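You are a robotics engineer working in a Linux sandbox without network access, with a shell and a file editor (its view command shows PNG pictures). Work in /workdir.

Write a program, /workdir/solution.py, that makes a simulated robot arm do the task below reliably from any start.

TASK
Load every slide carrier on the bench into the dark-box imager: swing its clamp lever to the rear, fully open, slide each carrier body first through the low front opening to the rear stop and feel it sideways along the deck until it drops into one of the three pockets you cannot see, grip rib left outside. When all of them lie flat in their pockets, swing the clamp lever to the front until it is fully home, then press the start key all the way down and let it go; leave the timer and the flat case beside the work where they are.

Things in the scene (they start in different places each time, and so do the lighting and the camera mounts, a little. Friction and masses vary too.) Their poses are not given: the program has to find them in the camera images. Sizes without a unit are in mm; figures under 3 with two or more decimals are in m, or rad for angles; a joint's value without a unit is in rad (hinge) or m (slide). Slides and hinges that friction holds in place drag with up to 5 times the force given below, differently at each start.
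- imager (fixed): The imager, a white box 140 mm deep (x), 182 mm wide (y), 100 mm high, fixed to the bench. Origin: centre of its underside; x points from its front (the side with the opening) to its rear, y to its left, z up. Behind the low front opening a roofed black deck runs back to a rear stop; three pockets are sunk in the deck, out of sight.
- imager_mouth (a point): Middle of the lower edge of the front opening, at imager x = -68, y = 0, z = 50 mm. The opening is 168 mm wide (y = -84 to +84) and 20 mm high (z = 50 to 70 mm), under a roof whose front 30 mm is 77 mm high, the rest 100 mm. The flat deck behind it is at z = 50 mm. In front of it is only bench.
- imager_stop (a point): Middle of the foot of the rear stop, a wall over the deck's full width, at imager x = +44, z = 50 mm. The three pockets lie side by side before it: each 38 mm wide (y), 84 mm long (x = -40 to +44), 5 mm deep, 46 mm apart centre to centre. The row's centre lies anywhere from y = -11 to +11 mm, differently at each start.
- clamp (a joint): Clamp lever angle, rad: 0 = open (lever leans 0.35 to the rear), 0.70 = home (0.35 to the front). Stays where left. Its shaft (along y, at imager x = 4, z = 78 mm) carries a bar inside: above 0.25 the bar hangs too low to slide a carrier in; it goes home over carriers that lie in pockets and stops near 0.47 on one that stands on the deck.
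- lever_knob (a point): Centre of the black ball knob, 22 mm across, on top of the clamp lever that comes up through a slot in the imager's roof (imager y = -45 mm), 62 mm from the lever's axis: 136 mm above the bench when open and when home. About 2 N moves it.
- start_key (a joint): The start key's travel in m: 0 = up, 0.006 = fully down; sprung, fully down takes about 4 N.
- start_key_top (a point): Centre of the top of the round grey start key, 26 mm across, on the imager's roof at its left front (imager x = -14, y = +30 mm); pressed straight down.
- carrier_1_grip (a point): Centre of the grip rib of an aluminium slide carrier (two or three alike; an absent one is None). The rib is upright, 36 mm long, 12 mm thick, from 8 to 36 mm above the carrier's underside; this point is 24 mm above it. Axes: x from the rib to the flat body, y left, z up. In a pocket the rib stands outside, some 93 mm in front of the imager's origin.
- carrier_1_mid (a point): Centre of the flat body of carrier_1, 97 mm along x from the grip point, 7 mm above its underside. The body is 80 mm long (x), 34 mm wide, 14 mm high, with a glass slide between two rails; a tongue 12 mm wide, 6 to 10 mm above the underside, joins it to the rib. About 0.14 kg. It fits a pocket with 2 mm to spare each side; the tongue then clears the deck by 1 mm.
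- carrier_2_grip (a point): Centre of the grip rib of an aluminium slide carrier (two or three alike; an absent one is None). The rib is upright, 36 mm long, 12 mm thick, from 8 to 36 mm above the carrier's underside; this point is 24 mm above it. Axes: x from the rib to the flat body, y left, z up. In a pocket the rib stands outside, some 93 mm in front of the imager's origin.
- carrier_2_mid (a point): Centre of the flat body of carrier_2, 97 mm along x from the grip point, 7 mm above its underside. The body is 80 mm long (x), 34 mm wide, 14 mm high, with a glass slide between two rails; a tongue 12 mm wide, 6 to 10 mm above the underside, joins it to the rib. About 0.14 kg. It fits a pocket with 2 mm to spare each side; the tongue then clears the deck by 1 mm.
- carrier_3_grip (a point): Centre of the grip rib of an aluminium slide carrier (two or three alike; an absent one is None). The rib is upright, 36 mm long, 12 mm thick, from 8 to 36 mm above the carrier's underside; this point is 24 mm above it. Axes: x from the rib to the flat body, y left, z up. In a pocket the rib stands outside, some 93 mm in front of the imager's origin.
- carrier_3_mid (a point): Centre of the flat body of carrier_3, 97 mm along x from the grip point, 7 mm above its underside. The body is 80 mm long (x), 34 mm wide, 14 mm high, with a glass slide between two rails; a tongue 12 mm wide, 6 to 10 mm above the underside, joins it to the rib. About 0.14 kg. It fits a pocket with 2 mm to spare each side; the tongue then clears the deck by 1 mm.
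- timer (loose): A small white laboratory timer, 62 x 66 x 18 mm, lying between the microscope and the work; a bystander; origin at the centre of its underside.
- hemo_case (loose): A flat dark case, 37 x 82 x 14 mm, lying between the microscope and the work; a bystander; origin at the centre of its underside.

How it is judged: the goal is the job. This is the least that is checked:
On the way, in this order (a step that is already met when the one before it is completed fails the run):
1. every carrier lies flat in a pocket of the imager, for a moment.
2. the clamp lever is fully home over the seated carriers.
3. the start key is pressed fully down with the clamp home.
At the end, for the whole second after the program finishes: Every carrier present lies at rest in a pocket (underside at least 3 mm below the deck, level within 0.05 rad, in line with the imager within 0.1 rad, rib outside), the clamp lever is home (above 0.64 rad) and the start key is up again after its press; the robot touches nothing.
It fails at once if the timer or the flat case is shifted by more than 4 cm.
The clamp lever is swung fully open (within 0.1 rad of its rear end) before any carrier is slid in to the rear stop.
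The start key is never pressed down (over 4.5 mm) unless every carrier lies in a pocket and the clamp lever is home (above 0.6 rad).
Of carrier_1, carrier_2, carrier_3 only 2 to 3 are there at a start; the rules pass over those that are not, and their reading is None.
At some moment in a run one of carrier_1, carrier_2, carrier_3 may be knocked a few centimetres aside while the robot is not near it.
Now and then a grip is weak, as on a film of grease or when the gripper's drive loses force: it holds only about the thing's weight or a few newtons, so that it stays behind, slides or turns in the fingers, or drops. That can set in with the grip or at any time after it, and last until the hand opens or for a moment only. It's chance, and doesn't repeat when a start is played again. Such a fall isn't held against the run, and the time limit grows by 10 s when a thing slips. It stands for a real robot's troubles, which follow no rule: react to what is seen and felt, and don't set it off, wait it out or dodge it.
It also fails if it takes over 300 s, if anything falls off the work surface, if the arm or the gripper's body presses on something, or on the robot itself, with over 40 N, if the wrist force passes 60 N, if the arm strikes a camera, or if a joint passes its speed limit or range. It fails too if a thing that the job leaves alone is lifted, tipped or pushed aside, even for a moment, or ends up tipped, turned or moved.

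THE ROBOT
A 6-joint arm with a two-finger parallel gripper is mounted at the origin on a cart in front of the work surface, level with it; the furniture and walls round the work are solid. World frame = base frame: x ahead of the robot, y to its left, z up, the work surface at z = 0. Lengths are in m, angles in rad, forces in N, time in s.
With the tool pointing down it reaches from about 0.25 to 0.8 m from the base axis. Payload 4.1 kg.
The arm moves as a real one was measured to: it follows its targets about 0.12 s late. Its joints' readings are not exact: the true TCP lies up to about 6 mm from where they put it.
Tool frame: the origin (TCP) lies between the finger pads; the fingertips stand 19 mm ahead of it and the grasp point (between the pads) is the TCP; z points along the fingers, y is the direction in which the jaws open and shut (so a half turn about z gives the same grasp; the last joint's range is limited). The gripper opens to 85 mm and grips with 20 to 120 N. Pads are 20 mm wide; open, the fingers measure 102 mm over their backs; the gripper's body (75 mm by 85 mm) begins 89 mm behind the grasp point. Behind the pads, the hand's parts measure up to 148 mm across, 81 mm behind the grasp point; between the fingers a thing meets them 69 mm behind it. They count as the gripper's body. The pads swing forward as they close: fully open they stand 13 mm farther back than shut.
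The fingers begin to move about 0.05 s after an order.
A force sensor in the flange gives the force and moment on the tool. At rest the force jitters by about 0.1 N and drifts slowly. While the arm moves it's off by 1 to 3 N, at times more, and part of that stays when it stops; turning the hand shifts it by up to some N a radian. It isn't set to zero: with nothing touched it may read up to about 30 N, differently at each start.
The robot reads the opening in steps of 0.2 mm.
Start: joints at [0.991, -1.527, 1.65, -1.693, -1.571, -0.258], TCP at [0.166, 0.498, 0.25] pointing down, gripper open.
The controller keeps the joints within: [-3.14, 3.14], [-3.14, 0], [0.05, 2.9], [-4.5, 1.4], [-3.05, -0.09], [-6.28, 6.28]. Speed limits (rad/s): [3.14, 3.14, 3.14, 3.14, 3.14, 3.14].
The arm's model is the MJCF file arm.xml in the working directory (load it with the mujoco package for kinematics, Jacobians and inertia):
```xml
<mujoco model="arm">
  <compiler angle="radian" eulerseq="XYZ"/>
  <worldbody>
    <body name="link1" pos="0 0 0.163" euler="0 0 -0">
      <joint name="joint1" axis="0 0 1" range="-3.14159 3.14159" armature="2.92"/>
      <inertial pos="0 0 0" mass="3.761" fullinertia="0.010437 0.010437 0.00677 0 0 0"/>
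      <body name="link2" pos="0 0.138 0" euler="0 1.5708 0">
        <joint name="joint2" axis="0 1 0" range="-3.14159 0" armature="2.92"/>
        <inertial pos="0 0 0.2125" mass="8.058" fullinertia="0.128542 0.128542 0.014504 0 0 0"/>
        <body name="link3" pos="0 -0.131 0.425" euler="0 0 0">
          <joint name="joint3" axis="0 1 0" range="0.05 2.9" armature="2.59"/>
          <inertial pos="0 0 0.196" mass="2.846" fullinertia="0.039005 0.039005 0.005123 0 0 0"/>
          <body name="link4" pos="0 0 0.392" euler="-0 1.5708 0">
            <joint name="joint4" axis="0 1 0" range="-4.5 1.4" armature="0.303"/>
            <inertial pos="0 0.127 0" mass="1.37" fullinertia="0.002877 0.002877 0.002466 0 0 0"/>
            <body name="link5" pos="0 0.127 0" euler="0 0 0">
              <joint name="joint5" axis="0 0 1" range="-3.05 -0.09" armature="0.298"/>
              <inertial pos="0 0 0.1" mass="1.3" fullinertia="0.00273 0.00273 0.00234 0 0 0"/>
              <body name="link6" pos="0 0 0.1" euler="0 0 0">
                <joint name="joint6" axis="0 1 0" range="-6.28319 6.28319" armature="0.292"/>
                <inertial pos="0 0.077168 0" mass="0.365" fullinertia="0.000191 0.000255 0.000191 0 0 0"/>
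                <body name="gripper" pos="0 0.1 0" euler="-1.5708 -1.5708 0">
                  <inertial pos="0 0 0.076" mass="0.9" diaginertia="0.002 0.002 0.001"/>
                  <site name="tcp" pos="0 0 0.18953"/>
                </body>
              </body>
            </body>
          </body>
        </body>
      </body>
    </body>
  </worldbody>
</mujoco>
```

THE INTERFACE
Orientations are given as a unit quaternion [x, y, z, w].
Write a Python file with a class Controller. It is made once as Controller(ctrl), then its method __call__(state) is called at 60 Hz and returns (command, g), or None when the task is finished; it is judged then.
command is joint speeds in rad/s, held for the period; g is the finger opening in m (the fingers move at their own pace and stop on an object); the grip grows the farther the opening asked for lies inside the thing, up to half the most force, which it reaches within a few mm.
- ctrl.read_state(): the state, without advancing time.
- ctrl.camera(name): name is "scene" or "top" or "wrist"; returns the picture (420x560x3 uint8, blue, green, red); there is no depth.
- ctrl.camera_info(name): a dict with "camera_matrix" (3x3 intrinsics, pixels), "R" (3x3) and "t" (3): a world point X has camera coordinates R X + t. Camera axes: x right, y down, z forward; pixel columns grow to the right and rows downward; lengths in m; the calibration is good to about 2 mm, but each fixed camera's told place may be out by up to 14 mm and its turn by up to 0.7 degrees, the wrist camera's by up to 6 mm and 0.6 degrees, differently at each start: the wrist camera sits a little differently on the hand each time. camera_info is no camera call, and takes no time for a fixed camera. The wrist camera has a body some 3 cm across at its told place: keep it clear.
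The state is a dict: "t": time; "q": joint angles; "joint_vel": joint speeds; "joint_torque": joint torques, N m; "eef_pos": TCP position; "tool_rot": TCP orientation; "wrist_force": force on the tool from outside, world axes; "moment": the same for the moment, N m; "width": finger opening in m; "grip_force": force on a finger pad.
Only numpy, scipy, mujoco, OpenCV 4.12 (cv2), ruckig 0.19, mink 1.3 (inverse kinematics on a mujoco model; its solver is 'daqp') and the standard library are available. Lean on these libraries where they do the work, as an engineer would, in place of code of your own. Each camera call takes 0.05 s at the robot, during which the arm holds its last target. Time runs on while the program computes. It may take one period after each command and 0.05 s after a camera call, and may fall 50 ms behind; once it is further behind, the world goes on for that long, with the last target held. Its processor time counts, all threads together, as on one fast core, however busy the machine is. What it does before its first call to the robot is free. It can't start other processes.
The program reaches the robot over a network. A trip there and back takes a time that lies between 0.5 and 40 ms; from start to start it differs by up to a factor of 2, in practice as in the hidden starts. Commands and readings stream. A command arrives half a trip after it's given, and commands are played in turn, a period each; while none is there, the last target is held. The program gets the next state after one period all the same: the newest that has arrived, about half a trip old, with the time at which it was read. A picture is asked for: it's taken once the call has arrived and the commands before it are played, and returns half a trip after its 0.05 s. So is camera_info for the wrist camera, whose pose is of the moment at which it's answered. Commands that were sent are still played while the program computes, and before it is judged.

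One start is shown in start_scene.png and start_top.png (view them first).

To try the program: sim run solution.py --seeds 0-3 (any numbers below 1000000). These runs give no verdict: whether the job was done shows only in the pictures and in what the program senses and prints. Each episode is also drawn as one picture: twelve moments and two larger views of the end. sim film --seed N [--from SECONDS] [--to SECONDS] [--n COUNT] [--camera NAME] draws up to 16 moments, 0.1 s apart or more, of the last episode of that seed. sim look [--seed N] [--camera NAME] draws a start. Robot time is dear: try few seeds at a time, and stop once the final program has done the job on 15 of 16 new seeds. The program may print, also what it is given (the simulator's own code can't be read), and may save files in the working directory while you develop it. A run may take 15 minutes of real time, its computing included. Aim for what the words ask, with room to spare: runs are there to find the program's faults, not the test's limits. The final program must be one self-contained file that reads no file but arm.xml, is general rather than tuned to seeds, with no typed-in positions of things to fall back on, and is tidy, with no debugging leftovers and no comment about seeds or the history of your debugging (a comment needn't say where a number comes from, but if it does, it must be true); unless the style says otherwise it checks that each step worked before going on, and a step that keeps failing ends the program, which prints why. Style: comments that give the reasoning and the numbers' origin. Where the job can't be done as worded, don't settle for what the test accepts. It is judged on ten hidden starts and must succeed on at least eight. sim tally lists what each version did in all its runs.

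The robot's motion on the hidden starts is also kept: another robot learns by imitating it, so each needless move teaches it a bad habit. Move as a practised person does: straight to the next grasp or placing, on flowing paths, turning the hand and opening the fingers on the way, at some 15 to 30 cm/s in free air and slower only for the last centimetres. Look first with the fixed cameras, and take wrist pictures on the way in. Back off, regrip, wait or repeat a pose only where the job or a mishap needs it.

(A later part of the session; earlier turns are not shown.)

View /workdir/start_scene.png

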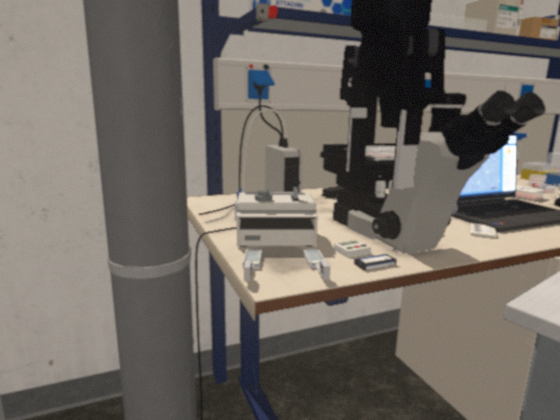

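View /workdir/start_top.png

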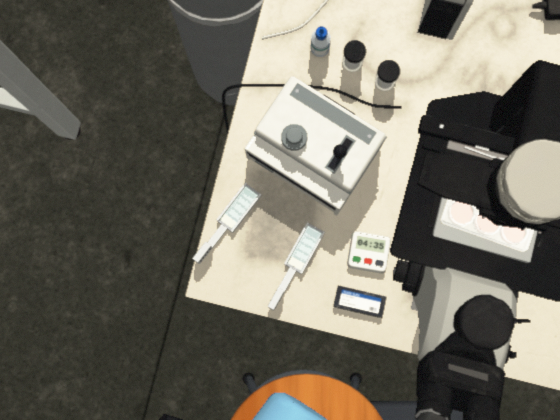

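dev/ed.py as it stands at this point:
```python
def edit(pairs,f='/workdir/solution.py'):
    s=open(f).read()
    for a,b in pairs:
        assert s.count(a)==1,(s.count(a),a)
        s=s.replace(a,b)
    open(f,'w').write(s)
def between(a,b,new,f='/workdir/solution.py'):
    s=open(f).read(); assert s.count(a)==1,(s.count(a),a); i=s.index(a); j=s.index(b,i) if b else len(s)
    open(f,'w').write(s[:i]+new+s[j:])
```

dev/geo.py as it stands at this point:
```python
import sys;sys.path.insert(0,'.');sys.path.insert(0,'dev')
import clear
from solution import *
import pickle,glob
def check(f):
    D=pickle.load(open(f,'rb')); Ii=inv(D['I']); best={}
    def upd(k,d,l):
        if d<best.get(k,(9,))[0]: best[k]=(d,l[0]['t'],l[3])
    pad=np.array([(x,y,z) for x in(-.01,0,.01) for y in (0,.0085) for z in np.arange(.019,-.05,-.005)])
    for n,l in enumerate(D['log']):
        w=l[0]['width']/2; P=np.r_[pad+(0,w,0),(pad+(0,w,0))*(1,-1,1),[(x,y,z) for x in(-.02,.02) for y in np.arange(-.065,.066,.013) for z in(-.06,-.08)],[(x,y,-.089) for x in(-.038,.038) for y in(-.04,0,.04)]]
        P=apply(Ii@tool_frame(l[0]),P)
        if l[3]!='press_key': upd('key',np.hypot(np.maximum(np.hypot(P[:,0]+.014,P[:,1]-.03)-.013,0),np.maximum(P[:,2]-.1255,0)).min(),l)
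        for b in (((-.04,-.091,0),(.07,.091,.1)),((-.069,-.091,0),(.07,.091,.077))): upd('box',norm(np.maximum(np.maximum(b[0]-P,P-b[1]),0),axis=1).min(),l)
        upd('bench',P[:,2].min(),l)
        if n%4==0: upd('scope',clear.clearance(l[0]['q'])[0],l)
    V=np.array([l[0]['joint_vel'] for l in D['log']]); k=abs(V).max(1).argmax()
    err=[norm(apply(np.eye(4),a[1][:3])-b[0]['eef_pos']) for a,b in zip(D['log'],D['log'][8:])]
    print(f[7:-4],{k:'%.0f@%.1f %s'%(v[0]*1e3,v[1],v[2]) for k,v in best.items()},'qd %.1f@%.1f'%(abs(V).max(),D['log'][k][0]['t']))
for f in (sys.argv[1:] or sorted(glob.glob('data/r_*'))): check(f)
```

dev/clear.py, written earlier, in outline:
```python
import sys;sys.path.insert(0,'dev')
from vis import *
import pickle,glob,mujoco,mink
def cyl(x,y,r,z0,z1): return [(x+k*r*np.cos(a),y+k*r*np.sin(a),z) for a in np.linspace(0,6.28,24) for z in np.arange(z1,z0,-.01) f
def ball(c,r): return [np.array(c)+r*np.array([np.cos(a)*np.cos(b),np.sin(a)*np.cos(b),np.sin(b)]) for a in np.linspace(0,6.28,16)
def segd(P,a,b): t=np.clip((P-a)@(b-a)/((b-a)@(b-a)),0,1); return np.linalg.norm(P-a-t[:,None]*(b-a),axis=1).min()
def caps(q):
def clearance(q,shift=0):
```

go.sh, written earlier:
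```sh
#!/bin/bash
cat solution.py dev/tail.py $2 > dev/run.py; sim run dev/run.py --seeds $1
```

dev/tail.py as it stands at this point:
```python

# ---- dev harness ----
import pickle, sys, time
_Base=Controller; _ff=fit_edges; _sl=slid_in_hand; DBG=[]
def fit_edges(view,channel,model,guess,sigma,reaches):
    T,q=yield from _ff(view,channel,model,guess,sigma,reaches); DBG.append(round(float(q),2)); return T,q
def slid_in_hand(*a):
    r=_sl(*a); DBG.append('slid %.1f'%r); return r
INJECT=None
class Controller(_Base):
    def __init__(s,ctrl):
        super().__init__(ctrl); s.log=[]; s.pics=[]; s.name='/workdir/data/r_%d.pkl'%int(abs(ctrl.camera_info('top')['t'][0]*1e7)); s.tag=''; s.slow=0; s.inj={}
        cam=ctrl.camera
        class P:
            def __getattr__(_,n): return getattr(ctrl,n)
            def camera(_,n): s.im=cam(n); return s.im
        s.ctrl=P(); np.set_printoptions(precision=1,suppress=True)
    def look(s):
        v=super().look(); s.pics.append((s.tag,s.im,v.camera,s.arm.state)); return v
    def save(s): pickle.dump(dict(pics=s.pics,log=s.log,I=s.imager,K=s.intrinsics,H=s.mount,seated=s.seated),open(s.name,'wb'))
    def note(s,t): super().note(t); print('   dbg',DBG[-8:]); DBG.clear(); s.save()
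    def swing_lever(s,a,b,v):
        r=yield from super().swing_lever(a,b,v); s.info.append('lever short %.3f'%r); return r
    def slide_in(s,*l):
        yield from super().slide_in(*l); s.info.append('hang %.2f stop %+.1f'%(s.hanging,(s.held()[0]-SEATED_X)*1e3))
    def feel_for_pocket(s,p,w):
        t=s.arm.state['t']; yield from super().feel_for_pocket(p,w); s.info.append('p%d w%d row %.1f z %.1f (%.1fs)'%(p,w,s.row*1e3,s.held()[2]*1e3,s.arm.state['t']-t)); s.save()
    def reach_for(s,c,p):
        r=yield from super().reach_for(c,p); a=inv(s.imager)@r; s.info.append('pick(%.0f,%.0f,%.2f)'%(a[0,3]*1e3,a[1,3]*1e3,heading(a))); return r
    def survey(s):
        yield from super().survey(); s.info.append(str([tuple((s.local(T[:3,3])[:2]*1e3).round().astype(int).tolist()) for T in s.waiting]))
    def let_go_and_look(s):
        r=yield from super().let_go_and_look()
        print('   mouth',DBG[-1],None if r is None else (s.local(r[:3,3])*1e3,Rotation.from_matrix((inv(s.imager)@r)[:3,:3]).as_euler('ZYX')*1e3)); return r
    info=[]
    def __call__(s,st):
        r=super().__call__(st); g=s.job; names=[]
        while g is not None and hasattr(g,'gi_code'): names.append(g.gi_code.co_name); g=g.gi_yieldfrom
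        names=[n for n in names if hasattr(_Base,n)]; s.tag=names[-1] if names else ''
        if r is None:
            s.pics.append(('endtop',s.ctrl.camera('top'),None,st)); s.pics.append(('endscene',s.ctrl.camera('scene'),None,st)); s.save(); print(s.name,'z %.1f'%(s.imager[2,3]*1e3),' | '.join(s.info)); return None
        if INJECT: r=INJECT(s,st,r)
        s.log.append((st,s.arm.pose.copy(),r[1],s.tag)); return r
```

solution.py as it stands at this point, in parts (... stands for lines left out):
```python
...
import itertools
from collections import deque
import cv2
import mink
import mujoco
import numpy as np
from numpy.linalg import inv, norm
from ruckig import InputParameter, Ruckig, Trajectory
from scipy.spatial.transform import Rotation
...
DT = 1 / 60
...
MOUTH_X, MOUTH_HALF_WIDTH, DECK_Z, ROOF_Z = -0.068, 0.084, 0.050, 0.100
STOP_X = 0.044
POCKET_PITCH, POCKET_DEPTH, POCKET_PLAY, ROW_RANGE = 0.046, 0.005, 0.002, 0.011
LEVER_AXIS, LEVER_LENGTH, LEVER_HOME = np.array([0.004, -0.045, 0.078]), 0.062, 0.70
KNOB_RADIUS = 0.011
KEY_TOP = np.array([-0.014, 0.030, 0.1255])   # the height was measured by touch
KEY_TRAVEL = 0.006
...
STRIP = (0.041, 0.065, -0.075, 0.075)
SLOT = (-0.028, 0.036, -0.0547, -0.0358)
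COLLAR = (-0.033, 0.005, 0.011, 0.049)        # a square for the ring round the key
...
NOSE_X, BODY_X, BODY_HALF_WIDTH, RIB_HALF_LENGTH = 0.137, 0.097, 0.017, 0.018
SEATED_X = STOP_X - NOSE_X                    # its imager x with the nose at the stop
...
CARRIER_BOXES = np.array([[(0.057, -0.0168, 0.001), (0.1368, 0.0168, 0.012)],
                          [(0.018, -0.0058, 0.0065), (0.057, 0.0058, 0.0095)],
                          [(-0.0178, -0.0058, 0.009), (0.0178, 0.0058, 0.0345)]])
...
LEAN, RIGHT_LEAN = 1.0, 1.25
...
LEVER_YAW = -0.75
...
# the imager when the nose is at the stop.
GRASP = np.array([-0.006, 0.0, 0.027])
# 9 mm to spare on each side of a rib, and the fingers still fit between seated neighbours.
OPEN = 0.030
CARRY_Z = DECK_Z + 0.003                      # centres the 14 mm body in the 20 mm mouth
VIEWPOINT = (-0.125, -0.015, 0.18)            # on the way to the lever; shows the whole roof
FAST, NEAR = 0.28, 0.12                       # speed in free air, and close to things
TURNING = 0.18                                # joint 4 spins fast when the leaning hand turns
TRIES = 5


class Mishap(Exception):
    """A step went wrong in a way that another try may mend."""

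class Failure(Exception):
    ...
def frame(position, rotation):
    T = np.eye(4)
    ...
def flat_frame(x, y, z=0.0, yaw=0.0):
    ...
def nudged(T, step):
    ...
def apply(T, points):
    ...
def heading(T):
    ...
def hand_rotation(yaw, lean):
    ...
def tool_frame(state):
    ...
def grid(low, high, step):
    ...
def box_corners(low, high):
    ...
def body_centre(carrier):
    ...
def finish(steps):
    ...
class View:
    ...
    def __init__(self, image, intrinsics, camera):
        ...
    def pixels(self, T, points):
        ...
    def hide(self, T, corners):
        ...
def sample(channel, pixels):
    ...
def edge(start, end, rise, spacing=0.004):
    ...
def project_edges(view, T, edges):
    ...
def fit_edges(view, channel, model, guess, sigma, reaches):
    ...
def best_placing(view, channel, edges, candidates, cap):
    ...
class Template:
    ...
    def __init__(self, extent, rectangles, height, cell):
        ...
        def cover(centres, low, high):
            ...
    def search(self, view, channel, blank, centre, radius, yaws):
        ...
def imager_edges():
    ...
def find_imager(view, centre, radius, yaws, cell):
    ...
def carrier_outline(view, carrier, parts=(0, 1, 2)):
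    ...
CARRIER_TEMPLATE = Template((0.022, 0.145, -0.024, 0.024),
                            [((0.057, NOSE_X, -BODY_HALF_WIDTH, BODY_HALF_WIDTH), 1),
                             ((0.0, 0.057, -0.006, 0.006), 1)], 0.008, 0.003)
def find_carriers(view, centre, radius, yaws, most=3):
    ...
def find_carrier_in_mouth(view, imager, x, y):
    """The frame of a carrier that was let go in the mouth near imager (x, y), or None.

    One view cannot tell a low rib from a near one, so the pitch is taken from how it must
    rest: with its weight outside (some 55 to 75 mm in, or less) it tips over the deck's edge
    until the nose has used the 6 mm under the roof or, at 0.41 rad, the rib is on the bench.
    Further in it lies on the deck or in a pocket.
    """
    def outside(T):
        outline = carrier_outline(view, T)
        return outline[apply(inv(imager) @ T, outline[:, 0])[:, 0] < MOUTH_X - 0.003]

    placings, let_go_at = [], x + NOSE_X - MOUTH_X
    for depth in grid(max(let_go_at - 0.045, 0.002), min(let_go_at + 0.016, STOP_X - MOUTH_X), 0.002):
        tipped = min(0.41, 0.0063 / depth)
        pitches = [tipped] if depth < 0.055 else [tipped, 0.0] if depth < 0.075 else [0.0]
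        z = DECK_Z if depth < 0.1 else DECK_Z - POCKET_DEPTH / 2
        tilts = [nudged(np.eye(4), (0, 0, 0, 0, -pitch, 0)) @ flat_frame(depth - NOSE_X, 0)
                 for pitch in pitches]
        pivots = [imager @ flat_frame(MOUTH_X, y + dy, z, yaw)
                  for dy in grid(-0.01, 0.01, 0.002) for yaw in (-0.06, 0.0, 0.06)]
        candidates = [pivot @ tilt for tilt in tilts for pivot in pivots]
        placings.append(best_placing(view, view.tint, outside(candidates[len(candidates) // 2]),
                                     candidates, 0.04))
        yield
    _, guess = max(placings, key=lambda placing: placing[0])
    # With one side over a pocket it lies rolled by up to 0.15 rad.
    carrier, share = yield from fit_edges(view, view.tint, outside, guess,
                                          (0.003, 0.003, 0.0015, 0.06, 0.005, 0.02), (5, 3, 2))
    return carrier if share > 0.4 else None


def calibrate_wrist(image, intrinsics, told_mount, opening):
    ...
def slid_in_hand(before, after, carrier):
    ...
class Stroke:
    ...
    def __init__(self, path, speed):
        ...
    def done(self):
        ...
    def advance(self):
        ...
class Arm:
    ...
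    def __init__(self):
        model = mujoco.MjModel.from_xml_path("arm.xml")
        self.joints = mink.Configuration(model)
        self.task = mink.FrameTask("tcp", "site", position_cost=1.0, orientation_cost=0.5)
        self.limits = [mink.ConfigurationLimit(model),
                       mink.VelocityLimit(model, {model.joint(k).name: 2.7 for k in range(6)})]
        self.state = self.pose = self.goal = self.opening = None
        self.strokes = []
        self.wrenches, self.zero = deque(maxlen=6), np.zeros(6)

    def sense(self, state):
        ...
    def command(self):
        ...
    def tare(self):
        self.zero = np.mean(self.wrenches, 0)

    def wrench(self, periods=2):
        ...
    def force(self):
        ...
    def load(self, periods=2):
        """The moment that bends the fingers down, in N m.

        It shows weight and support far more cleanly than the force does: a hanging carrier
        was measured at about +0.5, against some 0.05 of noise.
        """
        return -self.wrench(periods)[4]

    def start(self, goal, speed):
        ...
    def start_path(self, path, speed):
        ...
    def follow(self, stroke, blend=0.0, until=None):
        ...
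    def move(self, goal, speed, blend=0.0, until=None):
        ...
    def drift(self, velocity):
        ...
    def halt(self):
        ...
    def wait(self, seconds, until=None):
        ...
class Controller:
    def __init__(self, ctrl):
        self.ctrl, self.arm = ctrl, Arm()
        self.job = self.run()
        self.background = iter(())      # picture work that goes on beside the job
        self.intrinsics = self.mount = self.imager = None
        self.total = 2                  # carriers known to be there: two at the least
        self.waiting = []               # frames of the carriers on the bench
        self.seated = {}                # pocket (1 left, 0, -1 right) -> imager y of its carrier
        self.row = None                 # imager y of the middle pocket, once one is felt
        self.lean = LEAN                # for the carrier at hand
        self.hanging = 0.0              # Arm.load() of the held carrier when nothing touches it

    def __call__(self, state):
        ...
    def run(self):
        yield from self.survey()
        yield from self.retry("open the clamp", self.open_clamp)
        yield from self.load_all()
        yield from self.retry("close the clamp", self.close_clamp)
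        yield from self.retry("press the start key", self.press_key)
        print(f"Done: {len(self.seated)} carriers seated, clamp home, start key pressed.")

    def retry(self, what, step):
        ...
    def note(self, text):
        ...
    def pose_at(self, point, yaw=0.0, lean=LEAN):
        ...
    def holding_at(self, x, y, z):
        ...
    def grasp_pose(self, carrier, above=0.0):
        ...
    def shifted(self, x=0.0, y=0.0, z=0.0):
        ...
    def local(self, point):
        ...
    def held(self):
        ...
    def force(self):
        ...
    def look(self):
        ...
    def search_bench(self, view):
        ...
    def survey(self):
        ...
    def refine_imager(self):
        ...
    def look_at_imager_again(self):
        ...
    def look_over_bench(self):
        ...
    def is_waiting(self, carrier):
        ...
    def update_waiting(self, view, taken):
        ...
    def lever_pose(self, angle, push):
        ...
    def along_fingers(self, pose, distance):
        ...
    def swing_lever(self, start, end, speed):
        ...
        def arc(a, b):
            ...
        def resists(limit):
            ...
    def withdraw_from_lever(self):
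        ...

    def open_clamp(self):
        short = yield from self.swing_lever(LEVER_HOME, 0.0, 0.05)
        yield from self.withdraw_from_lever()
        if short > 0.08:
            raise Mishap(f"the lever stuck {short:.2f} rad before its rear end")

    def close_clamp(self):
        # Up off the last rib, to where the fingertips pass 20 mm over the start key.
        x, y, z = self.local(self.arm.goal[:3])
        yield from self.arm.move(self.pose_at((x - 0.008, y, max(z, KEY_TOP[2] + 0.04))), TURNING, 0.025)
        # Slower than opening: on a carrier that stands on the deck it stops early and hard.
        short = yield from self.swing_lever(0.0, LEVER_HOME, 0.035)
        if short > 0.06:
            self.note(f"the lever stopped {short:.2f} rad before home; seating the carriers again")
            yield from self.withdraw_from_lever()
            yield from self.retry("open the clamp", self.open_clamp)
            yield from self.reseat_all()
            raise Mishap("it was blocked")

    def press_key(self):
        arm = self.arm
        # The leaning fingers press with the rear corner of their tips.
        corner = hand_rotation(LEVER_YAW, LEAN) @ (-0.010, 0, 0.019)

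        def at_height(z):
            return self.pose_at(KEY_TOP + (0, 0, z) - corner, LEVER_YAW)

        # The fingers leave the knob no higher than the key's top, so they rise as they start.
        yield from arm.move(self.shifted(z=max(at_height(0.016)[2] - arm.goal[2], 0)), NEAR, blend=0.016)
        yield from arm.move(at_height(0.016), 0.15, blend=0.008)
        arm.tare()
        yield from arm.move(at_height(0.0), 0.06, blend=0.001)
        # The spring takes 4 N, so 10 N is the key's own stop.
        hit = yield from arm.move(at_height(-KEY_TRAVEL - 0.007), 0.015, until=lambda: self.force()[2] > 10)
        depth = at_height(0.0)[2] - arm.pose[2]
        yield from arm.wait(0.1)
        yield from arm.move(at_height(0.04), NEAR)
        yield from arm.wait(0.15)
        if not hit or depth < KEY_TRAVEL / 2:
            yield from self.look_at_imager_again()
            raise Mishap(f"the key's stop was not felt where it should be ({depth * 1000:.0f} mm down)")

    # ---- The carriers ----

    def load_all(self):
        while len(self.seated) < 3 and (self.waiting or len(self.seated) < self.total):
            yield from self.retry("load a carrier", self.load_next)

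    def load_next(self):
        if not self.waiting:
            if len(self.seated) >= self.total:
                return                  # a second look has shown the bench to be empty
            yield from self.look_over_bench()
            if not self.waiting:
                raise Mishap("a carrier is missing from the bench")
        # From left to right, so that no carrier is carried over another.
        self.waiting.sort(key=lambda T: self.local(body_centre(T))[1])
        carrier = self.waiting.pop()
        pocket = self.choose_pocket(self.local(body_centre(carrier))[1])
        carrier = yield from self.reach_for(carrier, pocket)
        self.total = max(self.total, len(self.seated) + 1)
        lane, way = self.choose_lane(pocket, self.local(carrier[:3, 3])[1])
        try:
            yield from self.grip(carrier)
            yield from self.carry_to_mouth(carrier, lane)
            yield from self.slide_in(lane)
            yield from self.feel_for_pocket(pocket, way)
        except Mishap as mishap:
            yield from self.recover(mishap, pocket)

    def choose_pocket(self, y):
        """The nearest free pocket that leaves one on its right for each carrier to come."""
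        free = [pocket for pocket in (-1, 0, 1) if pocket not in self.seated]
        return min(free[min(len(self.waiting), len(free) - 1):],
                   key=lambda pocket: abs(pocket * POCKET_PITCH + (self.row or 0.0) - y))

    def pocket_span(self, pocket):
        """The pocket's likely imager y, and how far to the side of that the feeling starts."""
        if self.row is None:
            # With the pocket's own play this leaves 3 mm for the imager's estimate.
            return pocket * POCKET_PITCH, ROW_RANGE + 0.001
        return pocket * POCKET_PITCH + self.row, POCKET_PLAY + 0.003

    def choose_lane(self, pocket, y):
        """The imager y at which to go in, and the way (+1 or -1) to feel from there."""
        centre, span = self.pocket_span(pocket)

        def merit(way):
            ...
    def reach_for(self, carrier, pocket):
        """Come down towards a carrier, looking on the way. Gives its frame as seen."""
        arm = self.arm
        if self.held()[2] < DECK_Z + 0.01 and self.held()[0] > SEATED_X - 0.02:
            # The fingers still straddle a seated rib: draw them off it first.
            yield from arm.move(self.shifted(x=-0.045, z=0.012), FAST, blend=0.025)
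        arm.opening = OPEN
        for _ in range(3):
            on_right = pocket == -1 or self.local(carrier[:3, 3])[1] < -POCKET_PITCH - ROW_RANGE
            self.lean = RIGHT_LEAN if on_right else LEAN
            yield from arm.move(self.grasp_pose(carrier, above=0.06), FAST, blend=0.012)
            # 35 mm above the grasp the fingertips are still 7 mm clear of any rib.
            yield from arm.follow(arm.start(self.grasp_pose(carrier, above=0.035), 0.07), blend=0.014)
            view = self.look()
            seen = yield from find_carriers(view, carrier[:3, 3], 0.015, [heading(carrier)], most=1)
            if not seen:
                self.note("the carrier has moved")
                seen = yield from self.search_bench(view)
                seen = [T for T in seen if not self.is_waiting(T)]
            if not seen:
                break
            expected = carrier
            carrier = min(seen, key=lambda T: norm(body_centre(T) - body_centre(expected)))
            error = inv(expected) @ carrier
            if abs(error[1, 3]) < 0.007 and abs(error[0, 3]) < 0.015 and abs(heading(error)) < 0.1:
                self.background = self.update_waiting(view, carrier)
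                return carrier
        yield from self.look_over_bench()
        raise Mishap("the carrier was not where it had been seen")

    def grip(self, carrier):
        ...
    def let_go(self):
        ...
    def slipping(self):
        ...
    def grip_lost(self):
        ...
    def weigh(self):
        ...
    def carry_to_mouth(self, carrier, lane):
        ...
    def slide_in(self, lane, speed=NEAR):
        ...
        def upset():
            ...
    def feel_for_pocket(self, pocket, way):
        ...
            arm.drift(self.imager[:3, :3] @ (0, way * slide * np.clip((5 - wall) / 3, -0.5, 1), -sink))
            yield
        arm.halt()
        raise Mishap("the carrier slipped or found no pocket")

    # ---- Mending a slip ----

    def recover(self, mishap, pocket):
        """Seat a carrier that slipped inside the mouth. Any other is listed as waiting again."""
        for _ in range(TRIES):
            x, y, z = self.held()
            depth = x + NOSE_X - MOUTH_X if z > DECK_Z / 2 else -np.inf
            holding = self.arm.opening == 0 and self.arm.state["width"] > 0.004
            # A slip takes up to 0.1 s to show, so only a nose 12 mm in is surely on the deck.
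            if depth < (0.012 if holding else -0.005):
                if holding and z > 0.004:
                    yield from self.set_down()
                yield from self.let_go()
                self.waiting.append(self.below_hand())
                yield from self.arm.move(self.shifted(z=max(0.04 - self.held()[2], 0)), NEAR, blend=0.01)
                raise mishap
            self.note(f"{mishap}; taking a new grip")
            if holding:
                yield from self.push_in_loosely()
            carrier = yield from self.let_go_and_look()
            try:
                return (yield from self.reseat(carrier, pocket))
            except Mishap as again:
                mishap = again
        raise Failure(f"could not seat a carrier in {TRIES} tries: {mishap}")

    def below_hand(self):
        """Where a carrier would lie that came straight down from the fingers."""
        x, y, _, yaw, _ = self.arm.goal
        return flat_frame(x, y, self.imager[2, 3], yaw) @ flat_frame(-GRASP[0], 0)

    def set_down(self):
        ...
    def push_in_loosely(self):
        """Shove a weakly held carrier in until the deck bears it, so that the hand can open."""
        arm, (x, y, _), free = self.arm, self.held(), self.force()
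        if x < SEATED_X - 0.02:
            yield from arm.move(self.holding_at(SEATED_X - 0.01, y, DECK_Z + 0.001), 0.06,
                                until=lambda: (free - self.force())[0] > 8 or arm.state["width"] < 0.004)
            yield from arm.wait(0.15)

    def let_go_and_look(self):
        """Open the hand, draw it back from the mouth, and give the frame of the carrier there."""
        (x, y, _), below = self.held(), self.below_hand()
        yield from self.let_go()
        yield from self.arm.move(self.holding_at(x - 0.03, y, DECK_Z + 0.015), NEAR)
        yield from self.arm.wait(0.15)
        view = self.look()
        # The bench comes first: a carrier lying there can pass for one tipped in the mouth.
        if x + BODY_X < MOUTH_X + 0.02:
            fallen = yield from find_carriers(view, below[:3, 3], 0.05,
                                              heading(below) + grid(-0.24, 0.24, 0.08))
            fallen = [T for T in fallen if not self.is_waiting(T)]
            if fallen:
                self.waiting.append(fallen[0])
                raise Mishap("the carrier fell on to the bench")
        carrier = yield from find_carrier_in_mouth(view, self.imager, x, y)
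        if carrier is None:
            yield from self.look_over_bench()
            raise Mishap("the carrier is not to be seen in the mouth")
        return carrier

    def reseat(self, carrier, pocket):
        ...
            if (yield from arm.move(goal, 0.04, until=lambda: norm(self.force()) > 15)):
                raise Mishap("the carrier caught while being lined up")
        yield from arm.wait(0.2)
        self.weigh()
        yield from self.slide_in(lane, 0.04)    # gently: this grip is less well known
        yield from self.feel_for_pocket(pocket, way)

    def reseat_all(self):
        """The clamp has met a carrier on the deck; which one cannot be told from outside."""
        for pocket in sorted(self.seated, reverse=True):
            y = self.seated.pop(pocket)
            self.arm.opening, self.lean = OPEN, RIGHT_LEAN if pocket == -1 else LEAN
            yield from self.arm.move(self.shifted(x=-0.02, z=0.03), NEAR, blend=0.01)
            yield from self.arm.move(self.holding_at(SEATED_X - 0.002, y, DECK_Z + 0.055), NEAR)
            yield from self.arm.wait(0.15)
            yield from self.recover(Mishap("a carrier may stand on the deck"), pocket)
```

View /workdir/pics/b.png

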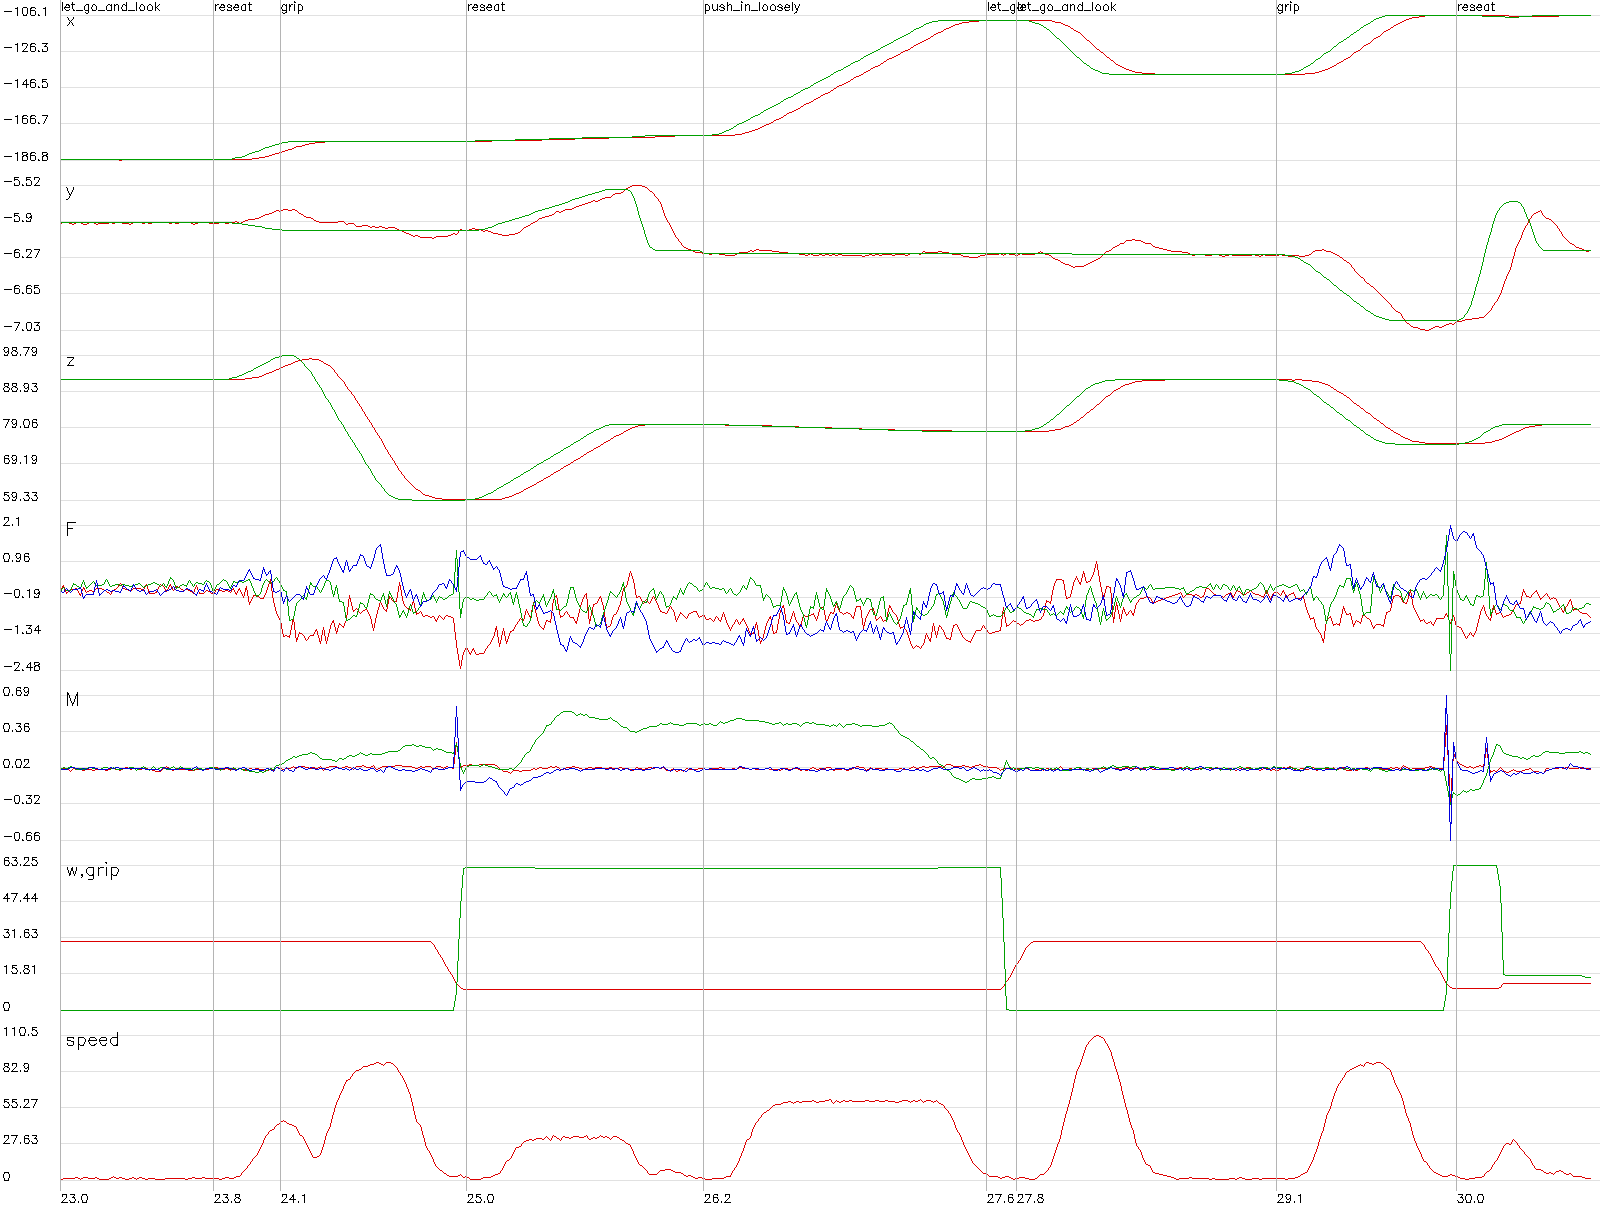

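```bash
cd /workdir; python - <<'E'
import sys;sys.path.insert(0,'dev')
from ed import *
edit([
("TRIES = 5","TRIES = 8                                     # weak grips can come several in a row"),
("self.wrenches, self.zero = deque(maxlen=6), np.zeros(6)","self.wrenches, self.zero, self.zero_lean = deque(maxlen=6), np.zeros(6), 0.0"),
("        self.zero = np.mean(self.wrenches, 0)\n","        self.zero, self.zero_lean = np.mean(self.wrenches, 0), self.pose[4]\n"),
("""        was measured at about +0.5, against some 0.05 of noise.
        \"\"\"
        return -self.wrench(periods)[4]
""","""        was measured at about +0.5, against some 0.05 of noise, and the hand's own weight,
        which is taken off, at 2.2 times the sine of its lean.
        \"\"\"
        return -self.wrench(periods)[4] - 2.2 * (np.sin(self.pose[4]) - np.sin(self.zero_lean))
"""),
])
E
cat > dev/i3.py <<'E'
_C=Controller
class Controller(_C):
    faked=False
    def feel_for_pocket(s,p,w):
        if len(s.seated)==1 and not s.faked:
            s.faked=True; print('   INJECT left on deck'); yield from s.arm.move(s.shifted(x=-.008,z=-.003),.03); s.seated[p]=s.held()[1]; yield from s.let_go()
        else: yield from super().feel_for_pocket(p,w)
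E
rm data/r_*; (dev/go.sh 3 dev/i1.py; dev/go.sh 4 dev/i2.py; dev/go.sh 1 dev/i3.py) | grep -vE 'dbg|drawn|1 run'; python dev/geo.py
```

```text
seed 3: ran (53.33 s)
  peaks (forces smoothed over 0.04 s; joint_speed as a share of its limit): {'wrist_N': 26.86, 'joint_speed': 0.68}
  printed:
       INJECT 9.2 ('d', 0.008, 0.02, 0.3)
    9.3 s: the carrier slipped or caught on its way in; taking a new grip
    11.1 s: load a carrier: the carrier fell on to the bench
    15.1 s: load a carrier: the carrier turned in the fingers
       INJECT 25.1 ('d', 0.02, 0.02, 0.5)
    25.2 s: the carrier slipped or caught on its way in; taking a new grip
       mouth 0.64 (array([-165.8,   -5.3,   33.6]), array([ -17.2, -169.2,   27.9]))
       INJECT 38.3 ('d', 0.04, 0.02, 0.5)
    38.4 s: the carrier slipped or caught on its way in; taking a new grip
       mouth 0.57 (array([-146.6,  -51.6,   50.1]), array([-7.5, -0.3, 33.2]))
    Done: 3 carriers seated, clamp home, start key pressed.
    /workdir/data/r_3268334.pkl z -1.7 [(-228, 44), (-246, -87), (-240, -11)] | lever short -0.003 | pick(-227,43,0.01) | pick(-209,33,0.00) | pick(-224,35,-0.00) | hang 0.46 stop +0.3 | p1 w1 row -1.1 z 45.0 (1.7s) | pick(-238,-13,-0.03) | hang 0.41 stop -0.1 | p0 w1 row -1.5 z 45.2 (1.3s) | pick(-242,-87,0.09) | hang 0.61 stop +1.1 | p-1 w1 row -0.7 z 45.1 (1.4s) | lever short -0.010
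seed 4: ran (53.28 s)
  peaks (forces smoothed over 0.04 s; joint_speed as a share of its limit): {'wrist_N': 27.19, 'joint_speed': 0.71}
  printed:
       INJECT 8.4 ('z', 0.03, 0.0118, 1.5)
    10.0 s: load a carrier: the grip gave way
       INJECT 20.0 ('d', -0.004, 0.0118, 1.5)
    22.3 s: load a carrier: the carrier slipped or caught on its way in
       INJECT 32.5 ('d', 0.02, 0.0118, 2.5)
    32.6 s: the carrier slipped or caught on its way in; taking a new grip
       mouth 0.53 (array([-100.1,  -52.7,   47.4]), array([52.4, -0. , -2.9]))
    38.7 s: the carrier slipped or found no pocket; taking a new grip
       mouth 0.6 (array([-92.7, -54.9,  47.3]), array([ 56.4,  -0.2, -69.9]))
    Done: 3 carriers seated, clamp home, start key pressed.
    /workdir/data/r_3404586.pkl z -2.5 [(-238, -13), (-213, -77), (-218, 50)] | lever short -0.002 | pick(-222,51,-0.02) | pick(-226,52,-0.00) | hang 0.46 stop -0.2 | p1 w-1 row -1.6 z 45.1 (1.9s) | pick(-239,-13,0.00) | pick(-253,-6,0.00) | hang 0.54 stop +0.4 | p0 w1 row -1.7 z 45.0 (1.3s) | pick(-216,-77,0.03) | hang 0.46 stop +4.8 | hang 0.84 stop +2.0 | p-1 w1 row -0.0 z 45.3 (2.8s) | lever short -0.006
seed 1: ran (57.9 s)
  peaks (forces smoothed over 0.04 s; joint_speed as a share of its limit): {'wrist_N': 30.43, 'joint_speed': 0.69}
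  printed:
       INJECT left on deck
    21.9 s: the lever stopped 0.22 rad before home; seating the carriers again
    27.0 s: a carrier may stand on the deck; taking a new grip
       mouth 0.56 (array([-95.1,  47.7,  47.8]), array([-61. ,   0. ,   8.5]))
    32.3 s: the carrier slipped or found no pocket; taking a new grip
       mouth 0.82 (array([-97.6,  46. ,  47.7]), array([-12.6,   0.1,  22.3]))
    38.2 s: a carrier may stand on the deck; taking a new grip
       mouth 0.65 (array([-98. ,  -7.1,  47.9]), array([-61.5,  -0. ,   0.6]))
    41.3 s: the grip does not bear the carrier; taking a new grip
       mouth 0.47 (array([-95.5,  -3.5,  47.6]), array([-66.1,  -0.1, -29.7]))
    45.5 s: the carrier slipped before the rear stop; taking a new grip
    49.0 s: close the clamp: the carrier is not to be seen in the mouth
    Done: 1 carriers seated, clamp home, start key pressed.
    /workdir/data/r_3420510.pkl z -2.2 [(-243, -10), (-234, 41)] | lever short -0.014 | pick(-234,42,0.01) | hang 0.44 stop +0.7 | p1 w1 row -1.0 z 45.1 (1.7s) | pick(-242,-9,-0.03) | hang 0.45 stop +1.1 | lever short 0.222 | lever short -0.016 | hang 0.70 stop -3.3 | hang 0.73 stop -1.3 | p1 w-1 row 3.5 z 47.3 (1.0s) | lever short 0.007
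3268334 {'key': '28@47.3 swing_lever', 'box': '8@19.4 feel_for_pocket', 'bench': '8@14.8 recover', 'scope': '13@45.8 swing_lever'} qd 2.1@1.6
3404586 {'key': '28@47.3 swing_lever', 'box': '7@38.8 let_go_and_look', 'bench': '8@9.7 recover', 'scope': '31@45.8 close_clamp'} qd 2.2@1.6
3420510 {'key': '27@19.9 swing_lever', 'box': '3@45.7 let_go_and_look', 'bench': '8@14.8 grip', 'scope': '32@40.9 reseat'} qd 2.2@1.6
```

```bash
cd /workdir; cat > dev/t17.py <<'E'
import sys;sys.path.insert(0,'.');sys.path.insert(0,'dev')
import clear
from solution import *
off=np.array([.650-.659,.271-.266])
def sim(I,y,lean0,mid,blend,v):
    c=Controller(None); c.imager=I; a=c.arm; p=c.pose_at((-.101,y,.072),lean=lean0)
    a.joints.update(clear.ik(frame(p[:3],hand_rotation(*p[3:])))); a.pose=p.copy(); a.goal=p.copy()
    def job():
        yield from a.move(c.pose_at((-.109,y,.1655),mid[0],min(lean0,mid[1])),TURNING,blend)
        e=c.lever_pose(-.1,-1); yield from a.move(c.along_fingers(e,-.04)+(0,0,.008,0,0),v,.02); yield from a.move(e,NEAR)
    cl=[];sp=[]
    for n,_ in enumerate(job()):
        sp.append(abs(a.command()[0]).max())
        if n%4==0: cl.append(clear.clearance(a.joints.q.copy()))
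    m=min(cl); return '%3d %-4s %.1f %.1fs'%(m[0]*1e3,m[1],max(sp),n/60)
for mid,blend,v in (((0,1.),.025,.18),((0,1.25),.045,.18),((0,1.25),.045,.14),((0,1.15),.03,.16),((-.2,1.15),.03,.16),((-.25,1.25),.03,.16),((-.3,1.15),.03,.18),((-.3,1.1),.03,.18)):
    print(mid,blend,v,' | '.join(sim(flat_frame(x+off[0],y+off[1],0,yaw),py,l,mid,blend,v) for x,y,yaw,py,l in ((.657,.27,-.59,-.046,1.25),(.645,.26,-.52,-.057,1.25),(.669,.26,-.55,-.057,1.25),(.65,.28,-.64,-.035,1.25),(.669,.26,-.55,-.011,1.))))
E
python dev/t17.py
```

```text
(0, 1.0) 0.025 0.18  22 eye  2.0 2.0s |  -6 eye  2.1 2.0s |   7 eye  2.1 2.0s |  39 eye  2.0 1.9s |  29 eye  2.1 1.9s
(0, 1.25) 0.045 0.18  28 eye  2.7 1.9s |   4 eye  2.7 1.9s |  15 eye  2.7 1.9s |  41 eye  2.7 1.9s |  29 eye  2.1 1.8s
(0, 1.25) 0.045 0.14  28 eye  2.7 2.0s |   4 eye  2.4 2.0s |  15 eye  2.5 2.0s |  41 eye  2.7 2.0s |  29 eye  1.7 2.0s
(0, 1.15) 0.03 0.16  25 eye  2.3 2.0s |  -2 eye  2.2 2.0s |  10 eye  2.2 2.0s |  41 eye  2.3 2.0s |  29 eye  1.9 2.0s
(-0.2, 1.15) 0.03 0.16  31 eye  1.9 2.0s |  10 eye  1.9 2.0s |  19 eye  1.9 2.0s |  41 eye  2.0 2.0s |  29 eye  1.3 2.0s
(-0.25, 1.25) 0.03 0.16  33 eye  2.4 2.0s |  14 eye  2.2 2.0s |  20 eye  2.2 2.0s |  41 eye  2.4 2.0s |  29 eye  1.5 2.0s
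(-0.3, 1.15) 0.03 0.18  32 eye  2.6 1.9s |  12 eye  2.5 2.0s |  20 eye  2.5 2.0s |  41 eye  2.7 1.9s |  29 eye  1.7 1.9s
(-0.3, 1.1) 0.03 0.18  32 eye  2.6 1.9s |  11 eye  2.6 2.0s |  20 eye  2.5 2.0s |  41 eye  2.7 1.9s |  29 eye  1.7 1.9s
```

```bash
cd /workdir; python - <<'E'
import sys;sys.path.insert(0,'dev')
from ed import *
edit([
("TURNING = 0.18 ","TURNING = 0.16 "),
("""        z = DECK_Z if depth < 0.1 else DECK_Z - POCKET_DEPTH / 2
""","""        # Near the stop it may be on the deck or in a pocket: take the middle.
        z = DECK_Z if depth < 0.105 else DECK_Z - POCKET_DEPTH / 2
        # The rib alone is too short to show yaw, and a carrier that has not fallen keeps its own.
        yaws = (-0.05, 0.0, 0.05) if depth < 0.055 else (0.0,)
"""),
("for yaw in (-0.06, 0.0, 0.06)]","for yaw in yaws]"),
("(0.003, 0.003, 0.0015, 0.06, 0.005, 0.02), (5, 3, 2))","(0.003, 0.003, 0.001, 0.06, 0.003, 0.005), (5, 3, 2))"),
("""        if x < SEATED_X - 0.02:
            yield from arm.move(self.holding_at(SEATED_X - 0.01, y""","""        if x < SEATED_X - 0.025:
            yield from arm.move(self.holding_at(SEATED_X - 0.015, y"""),
("        self.seated = {} ","        self.unseated = []              # (pocket, imager x, y) of those left loose in the mouth\n        self.seated = {} "),
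("""        yield from self.load_all()
        yield from self.retry("close""","""        yield from self.retry("close"""),
("""self.retry("close the clamp", self.close_clamp)""","""self.retry("close the clamp", self.load_and_clamp)"""),
("""        while len(self.seated) < 3 and (self.waiting or len(self.seated) < self.total):
""","""        while len(self.seated) < 3 and (self.waiting or self.unseated or len(self.seated) < self.total):
"""),
("""    def load_next(self):
        if not self.waiting:
""","""    def load_next(self):
        if self.unseated:
            return (yield from self.return_to_mouth(*self.unseated.pop()))
        if not self.waiting:
"""),
("""            yield from self.look_over_bench()
            raise Mishap("the carrier is not to be seen in the mouth")
""","""            others = len(self.waiting)
            yield from self.look_over_bench()
            if len(self.waiting) <= others:
                self.unseated.append((pocket, x, y))
            raise Mishap("the carrier is not to be seen in the mouth")
"""),
("def let_go_and_look(self):","def let_go_and_look(self, pocket):"),
("yield from self.let_go_and_look()","yield from self.let_go_and_look(pocket)"),
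])
between("    def close_clamp","    def press_key",'''    def load_and_clamp(self):
        yield from self.load_all()
        # Up off the last rib, to where the fingertips pass 20 mm over the start key. The turn
        # towards the lever begins here, as it takes the forearm away from the eyepieces.
        x, y, z = self.local(self.arm.goal[:3])
        raised = self.pose_at((x - 0.008, y, max(z, KEY_TOP[2] + 0.04)), LEVER_YAW / 3, min(self.lean, 1.2))
        yield from self.arm.move(raised, TURNING, blend=0.03)
        # Slower than opening: on a carrier that stands on the deck it stops early and hard.
        short = yield from self.swing_lever(0.0, LEVER_HOME, 0.035)
        if short > 0.06:
            yield from self.withdraw_from_lever()
            yield from self.retry("open the clamp", self.open_clamp)
            # Which one is to blame cannot be told from outside, so all are seated again.
            self.unseated = [(pocket, SEATED_X - 0.002, y) for pocket, y in sorted(self.seated.items())]
            self.seated = {}
            raise Mishap(f"the lever stopped {short:.2f} rad before home")

''')
between("    def reseat_all",None,'''    def return_to_mouth(self, pocket, x, y):
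        self.arm.opening, self.lean = OPEN, RIGHT_LEAN if pocket == -1 else LEAN
        # By way of a point over the ribs and in front of the roof.
        yield from self.arm.move(self.holding_at(x - 0.03, y, DECK_Z + 0.06), TURNING, blend=0.01)
        yield from self.recover(Mishap("a carrier may stand on the deck"), pocket, (x, y))
''')
edit([
("""    def recover(self, mishap, pocket):
""","""    def recover(self, mishap, pocket, place=None):
"""),
])
between("    def recover(self","    def below_hand",'''    def recover(self, mishap, pocket):
        """Get a badly held carrier out of the fingers, and list it where it is left."""
        arm, (x, y, z) = self.arm, self.held()
        depth = x + NOSE_X - MOUTH_X if z > DECK_Z / 2 else -np.inf
        holding = arm.opening == 0 and arm.state["width"] > 0.004
        # A slip takes up to 0.1 s to show, so only a nose 12 mm in is surely on the deck.
        if depth > (0.012 if holding else -0.005):
            if holding:
                yield from self.push_in_loosely()
            yield from self.let_go()
            self.unseated.append((pocket, *self.held()[:2]))
        else:
            if holding and z > 0.004:
                yield from self.set_down()
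            yield from self.let_go()
            self.waiting.append(self.below_hand())
            yield from arm.move(self.shifted(z=max(0.04 - self.held()[2], 0)), NEAR, blend=0.01)

''')
between("    def let_go_and_look",None,'''    def look_in_mouth(self, pocket, x, y):
        """The frame of the carrier that was left in the mouth near imager (x, y)."""
        arm = self.arm
        arm.opening, self.lean = OPEN, RIGHT_LEAN if pocket == -1 else LEAN
        viewpoint = self.holding_at(x - 0.03, y, DECK_Z + 0.015)
        if abs(self.local(arm.goal[:3])[1] - y) > 0.005 or self.held()[2] > DECK_Z + 0.02:
            # Coming from elsewhere: travel above the ribs.
            yield from arm.move(self.shifted(z=max(DECK_Z + 0.045 - self.held()[2], 0)), NEAR, blend=0.01)
            yield from arm.move(viewpoint + (0, 0, 0.045, 0, 0), TURNING, blend=0.01)
        yield from arm.move(viewpoint, NEAR)
        yield from arm.wait(0.15)
        view = self.look()
        # The bench comes first: a carrier lying there can pass for one tipped in the mouth.
        if x + BODY_X < MOUTH_X + 0.02:
            fallen = yield from find_carriers(view, apply(self.imager, (x, y, 0)), 0.05,
                                              heading(self.imager) + grid(-0.24, 0.24, 0.08))
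            fallen = [T for T in fallen if not self.is_waiting(T)]
            if fallen:
                self.waiting.append(fallen[0])
                raise Mishap("the carrier fell on to the bench")
        carrier = yield from find_carrier_in_mouth(view, self.imager, x, y)
        if carrier is None:
            others = len(self.waiting)
            yield from self.look_over_bench()
            if len(self.waiting) <= others:
                self.unseated.append((pocket, x, y))
            raise Mishap("the carrier is not to be seen in the mouth")
        return carrier

    def reseat(self, carrier, pocket):
        """Grip a carrier that lies or hangs in the mouth, level it, and seat it."""
        arm, pitch = self.arm, np.arcsin(carrier[2, 0])
        x, y, z = self.local(carrier[:3, 3])
        # Levelling a tipped carrier takes its pitch off the hand's lean, so start with more.
        self.lean = min(self.lean + pitch, RIGHT_LEAN)
        if z < DECK_Z - 0.02:
            yield from arm.move(self.grasp_pose(carrier, above=0.035), NEAR, blend=0.005)
        yield from self.grip(carrier)
        self.lean -= pitch
        x = MOUTH_X - np.hypot(MOUTH_X - x, DECK_Z - z)     # it turns about the deck's edge
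        lane, way = self.choose_lane(pocket, y)
        for goal in (self.holding_at(x - 0.001, y, CARRY_Z),
                     self.holding_at(min(x, SEATED_X - 0.004), lane, CARRY_Z)):
            if (yield from arm.move(goal, 0.04, until=lambda: norm(self.force()) > 15)):
                raise Mishap("the carrier caught while being lined up")
        yield from arm.wait(0.2)
        self.weigh()
        yield from self.slide_in(lane, 0.04)    # gently: this grip is less well known
        yield from self.feel_for_pocket(pocket, way)
''')
between("    def load_next(self):","    def choose_pocket",'''    def load_next(self):
        """Seat one more carrier. After a mishap it is back on one of the two lists."""
        if not self.unseated and not self.waiting:
            if len(self.seated) >= self.total:
                return                  # a second look has shown the bench to be empty
            yield from self.look_over_bench()
            if not self.waiting:
                raise Mishap("a carrier is missing")
        if self.unseated:
            pocket, x, y = self.unseated.pop()
            carrier = yield from self.look_in_mouth(pocket, x, y)
            seat = self.reseat
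        else:
            # From left to right, so that no carrier is carried over another.
            self.waiting.sort(key=lambda T: self.local(body_centre(T))[1])
            carrier = self.waiting.pop()
            pocket = self.choose_pocket(self.local(body_centre(carrier))[1])
            carrier = yield from self.reach_for(carrier, pocket)
            self.total = max(self.total, len(self.seated) + 1)
            seat = self.load_from_bench
        try:
            yield from seat(carrier, pocket)
        except Mishap:
            yield from self.put_aside(pocket)
            raise

    def load_from_bench(self, carrier, pocket):
        lane, way = self.choose_lane(pocket, self.local(carrier[:3, 3])[1])
        yield from self.grip(carrier)
        yield from self.carry_to_mouth(carrier, lane)
        yield from self.slide_in(lane)
        yield from self.feel_for_pocket(pocket, way)

''')
edit([("def recover(self, mishap, pocket):","def put_aside(self, pocket):"),
("TRIES = 8    ","TRIES = 10   ")])
s=open('dev/tail.py').read().replace("def let_go_and_look(s):","def look_in_mouth(s,*a):").replace("super().let_go_and_look()","super().look_in_mouth(*a)")
open('dev/tail.py','w').write(s)
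E
rm data/r_*; (dev/go.sh 4 dev/i2.py; dev/go.sh 1 dev/i3.py;  dev/go.sh 6 dev/i1.py) | grep -vE 'dbg|drawn|1 run'; python dev/geo.py
```

```text
seed 4: ran (47.6 s)
  peaks (forces smoothed over 0.04 s; joint_speed as a share of its limit): {'wrist_N': 27.23, 'joint_speed': 0.71}
  printed:
       INJECT 8.4 ('z', 0.03, 0.0118, 1.5)
    10.0 s: load a carrier: the grip gave way
       INJECT 20.0 ('d', -0.004, 0.0118, 1.5)
    22.3 s: load a carrier: the carrier slipped or caught on its way in
       INJECT 32.5 ('d', 0.02, 0.0118, 2.5)
    34.1 s: load a carrier: the carrier slipped or caught on its way in
       mouth 0.79 (array([-107.8,  -52.5,   50.2]), array([-0.1,  0. , 32.2]))
    Done: 3 carriers seated, clamp home, start key pressed.
    /workdir/data/r_3404586.pkl z -2.5 [(-238, -13), (-213, -77), (-218, 50)] | lever short -0.002 | pick(-222,51,-0.02) | pick(-226,52,-0.00) | hang 0.47 stop -0.0 | p1 w-1 row -1.5 z 45.1 (1.9s) | pick(-239,-13,0.00) | pick(-253,-6,0.00) | hang 0.54 stop +0.3 | p0 w1 row -1.7 z 45.0 (1.3s) | pick(-216,-77,0.03) | hang 0.45 stop +2.1 | p-1 w1 row -1.1 z 44.9 (1.4s) | lever short -0.005
seed 1: ran (45.78 s)
  peaks (forces smoothed over 0.04 s; joint_speed as a share of its limit): {'wrist_N': 28.63, 'joint_speed': 0.69}
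  printed:
       INJECT left on deck
    25.3 s: close the clamp: the lever stopped 0.22 rad before home
       mouth 0.59 (array([-94.9,  49.3,  47.5]), array([-0.2, -0. , 40.7]))
       mouth 0.75 (array([-97.8,  -5.3,  47.6]), array([-0.3,  0. , 48.5]))
    Done: 2 carriers seated, clamp home, start key pressed.
    /workdir/data/r_3420510.pkl z -2.2 [(-243, -10), (-234, 41)] | lever short -0.014 | pick(-234,42,0.01) | hang 0.44 stop +0.7 | p1 w1 row -1.0 z 45.0 (1.7s) | pick(-242,-10,-0.04) | hang 0.45 stop +1.0 | lever short 0.222 | lever short -0.013 | hang 0.33 stop -3.0 | p1 w-1 row 3.3 z 47.4 (1.6s) | hang 0.51 stop +2.6 | p0 w1 row -0.9 z 42.5 (1.9s) | lever short 0.006
seed 6: ran (54.31 s, 0.19 s of it while the program computed)
  peaks (forces smoothed over 0.04 s; joint_speed as a share of its limit): {'wrist_N': 29.13, 'joint_speed': 0.68}
  printed:
       INJECT 9.4 ('d', 0.008, 0.02, 0.3)
    10.3 s: load a carrier: the carrier slipped or caught on its way in
    11.2 s: load a carrier: the carrier fell on to the bench
    15.1 s: load a carrier: the carrier turned in the fingers
       INJECT 26.0 ('d', 0.02, 0.02, 0.5)
    27.0 s: load a carrier: the carrier slipped or caught on its way in
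       mouth 0.77 (array([-164.5,   -1.2,   34.1]), array([   0.7, -165.9,   15.5]))
       INJECT 38.9 ('d', 0.04, 0.02, 0.5)
    39.9 s: load a carrier: the carrier slipped or caught on its way in
       mouth 0.77 (array([-142.1,  -46.8,   50. ]), array([-1.2,  0.4, 20.7]))
    Done: 3 carriers seated, clamp home, start key pressed.
    /workdir/data/r_2999409.pkl z -1.8 [(-256, -16), (-229, 47), (-255, -87)] | lever short -0.010 | pick(-229,44,-0.01) | pick(-212,32,0.01) | pick(-226,39,-0.00) | hang 0.46 stop +0.8 | p1 w1 row 3.2 z 45.0 (2.0s) | pick(-255,-18,0.07) | hang 0.51 stop +0.2 | p0 w1 row 3.6 z 45.0 (1.3s) | pick(-252,-89,0.06) | hang 0.60 stop +2.5 | p-1 w1 row 4.0 z 45.0 (1.3s) | lever short -0.004
2999409 {'key': '28@48.2 swing_lever', 'box': '8@19.7 feel_for_pocket', 'bench': '8@7.7 grip', 'scope': '30@44.7 feel_for_pocket'} qd 2.1@1.6
3404586 {'key': '28@41.6 swing_lever', 'box': '8@27.1 feel_for_pocket', 'bench': '8@9.7 put_aside', 'scope': '34@38.1 slide_in'} qd 2.2@1.6
3420510 {'key': '24@25.9 look_in_mouth', 'box': '6@35.9 feel_for_pocket', 'bench': '8@7.8 grip', 'scope': '32@34.1 grip'} qd 2.2@1.6
```

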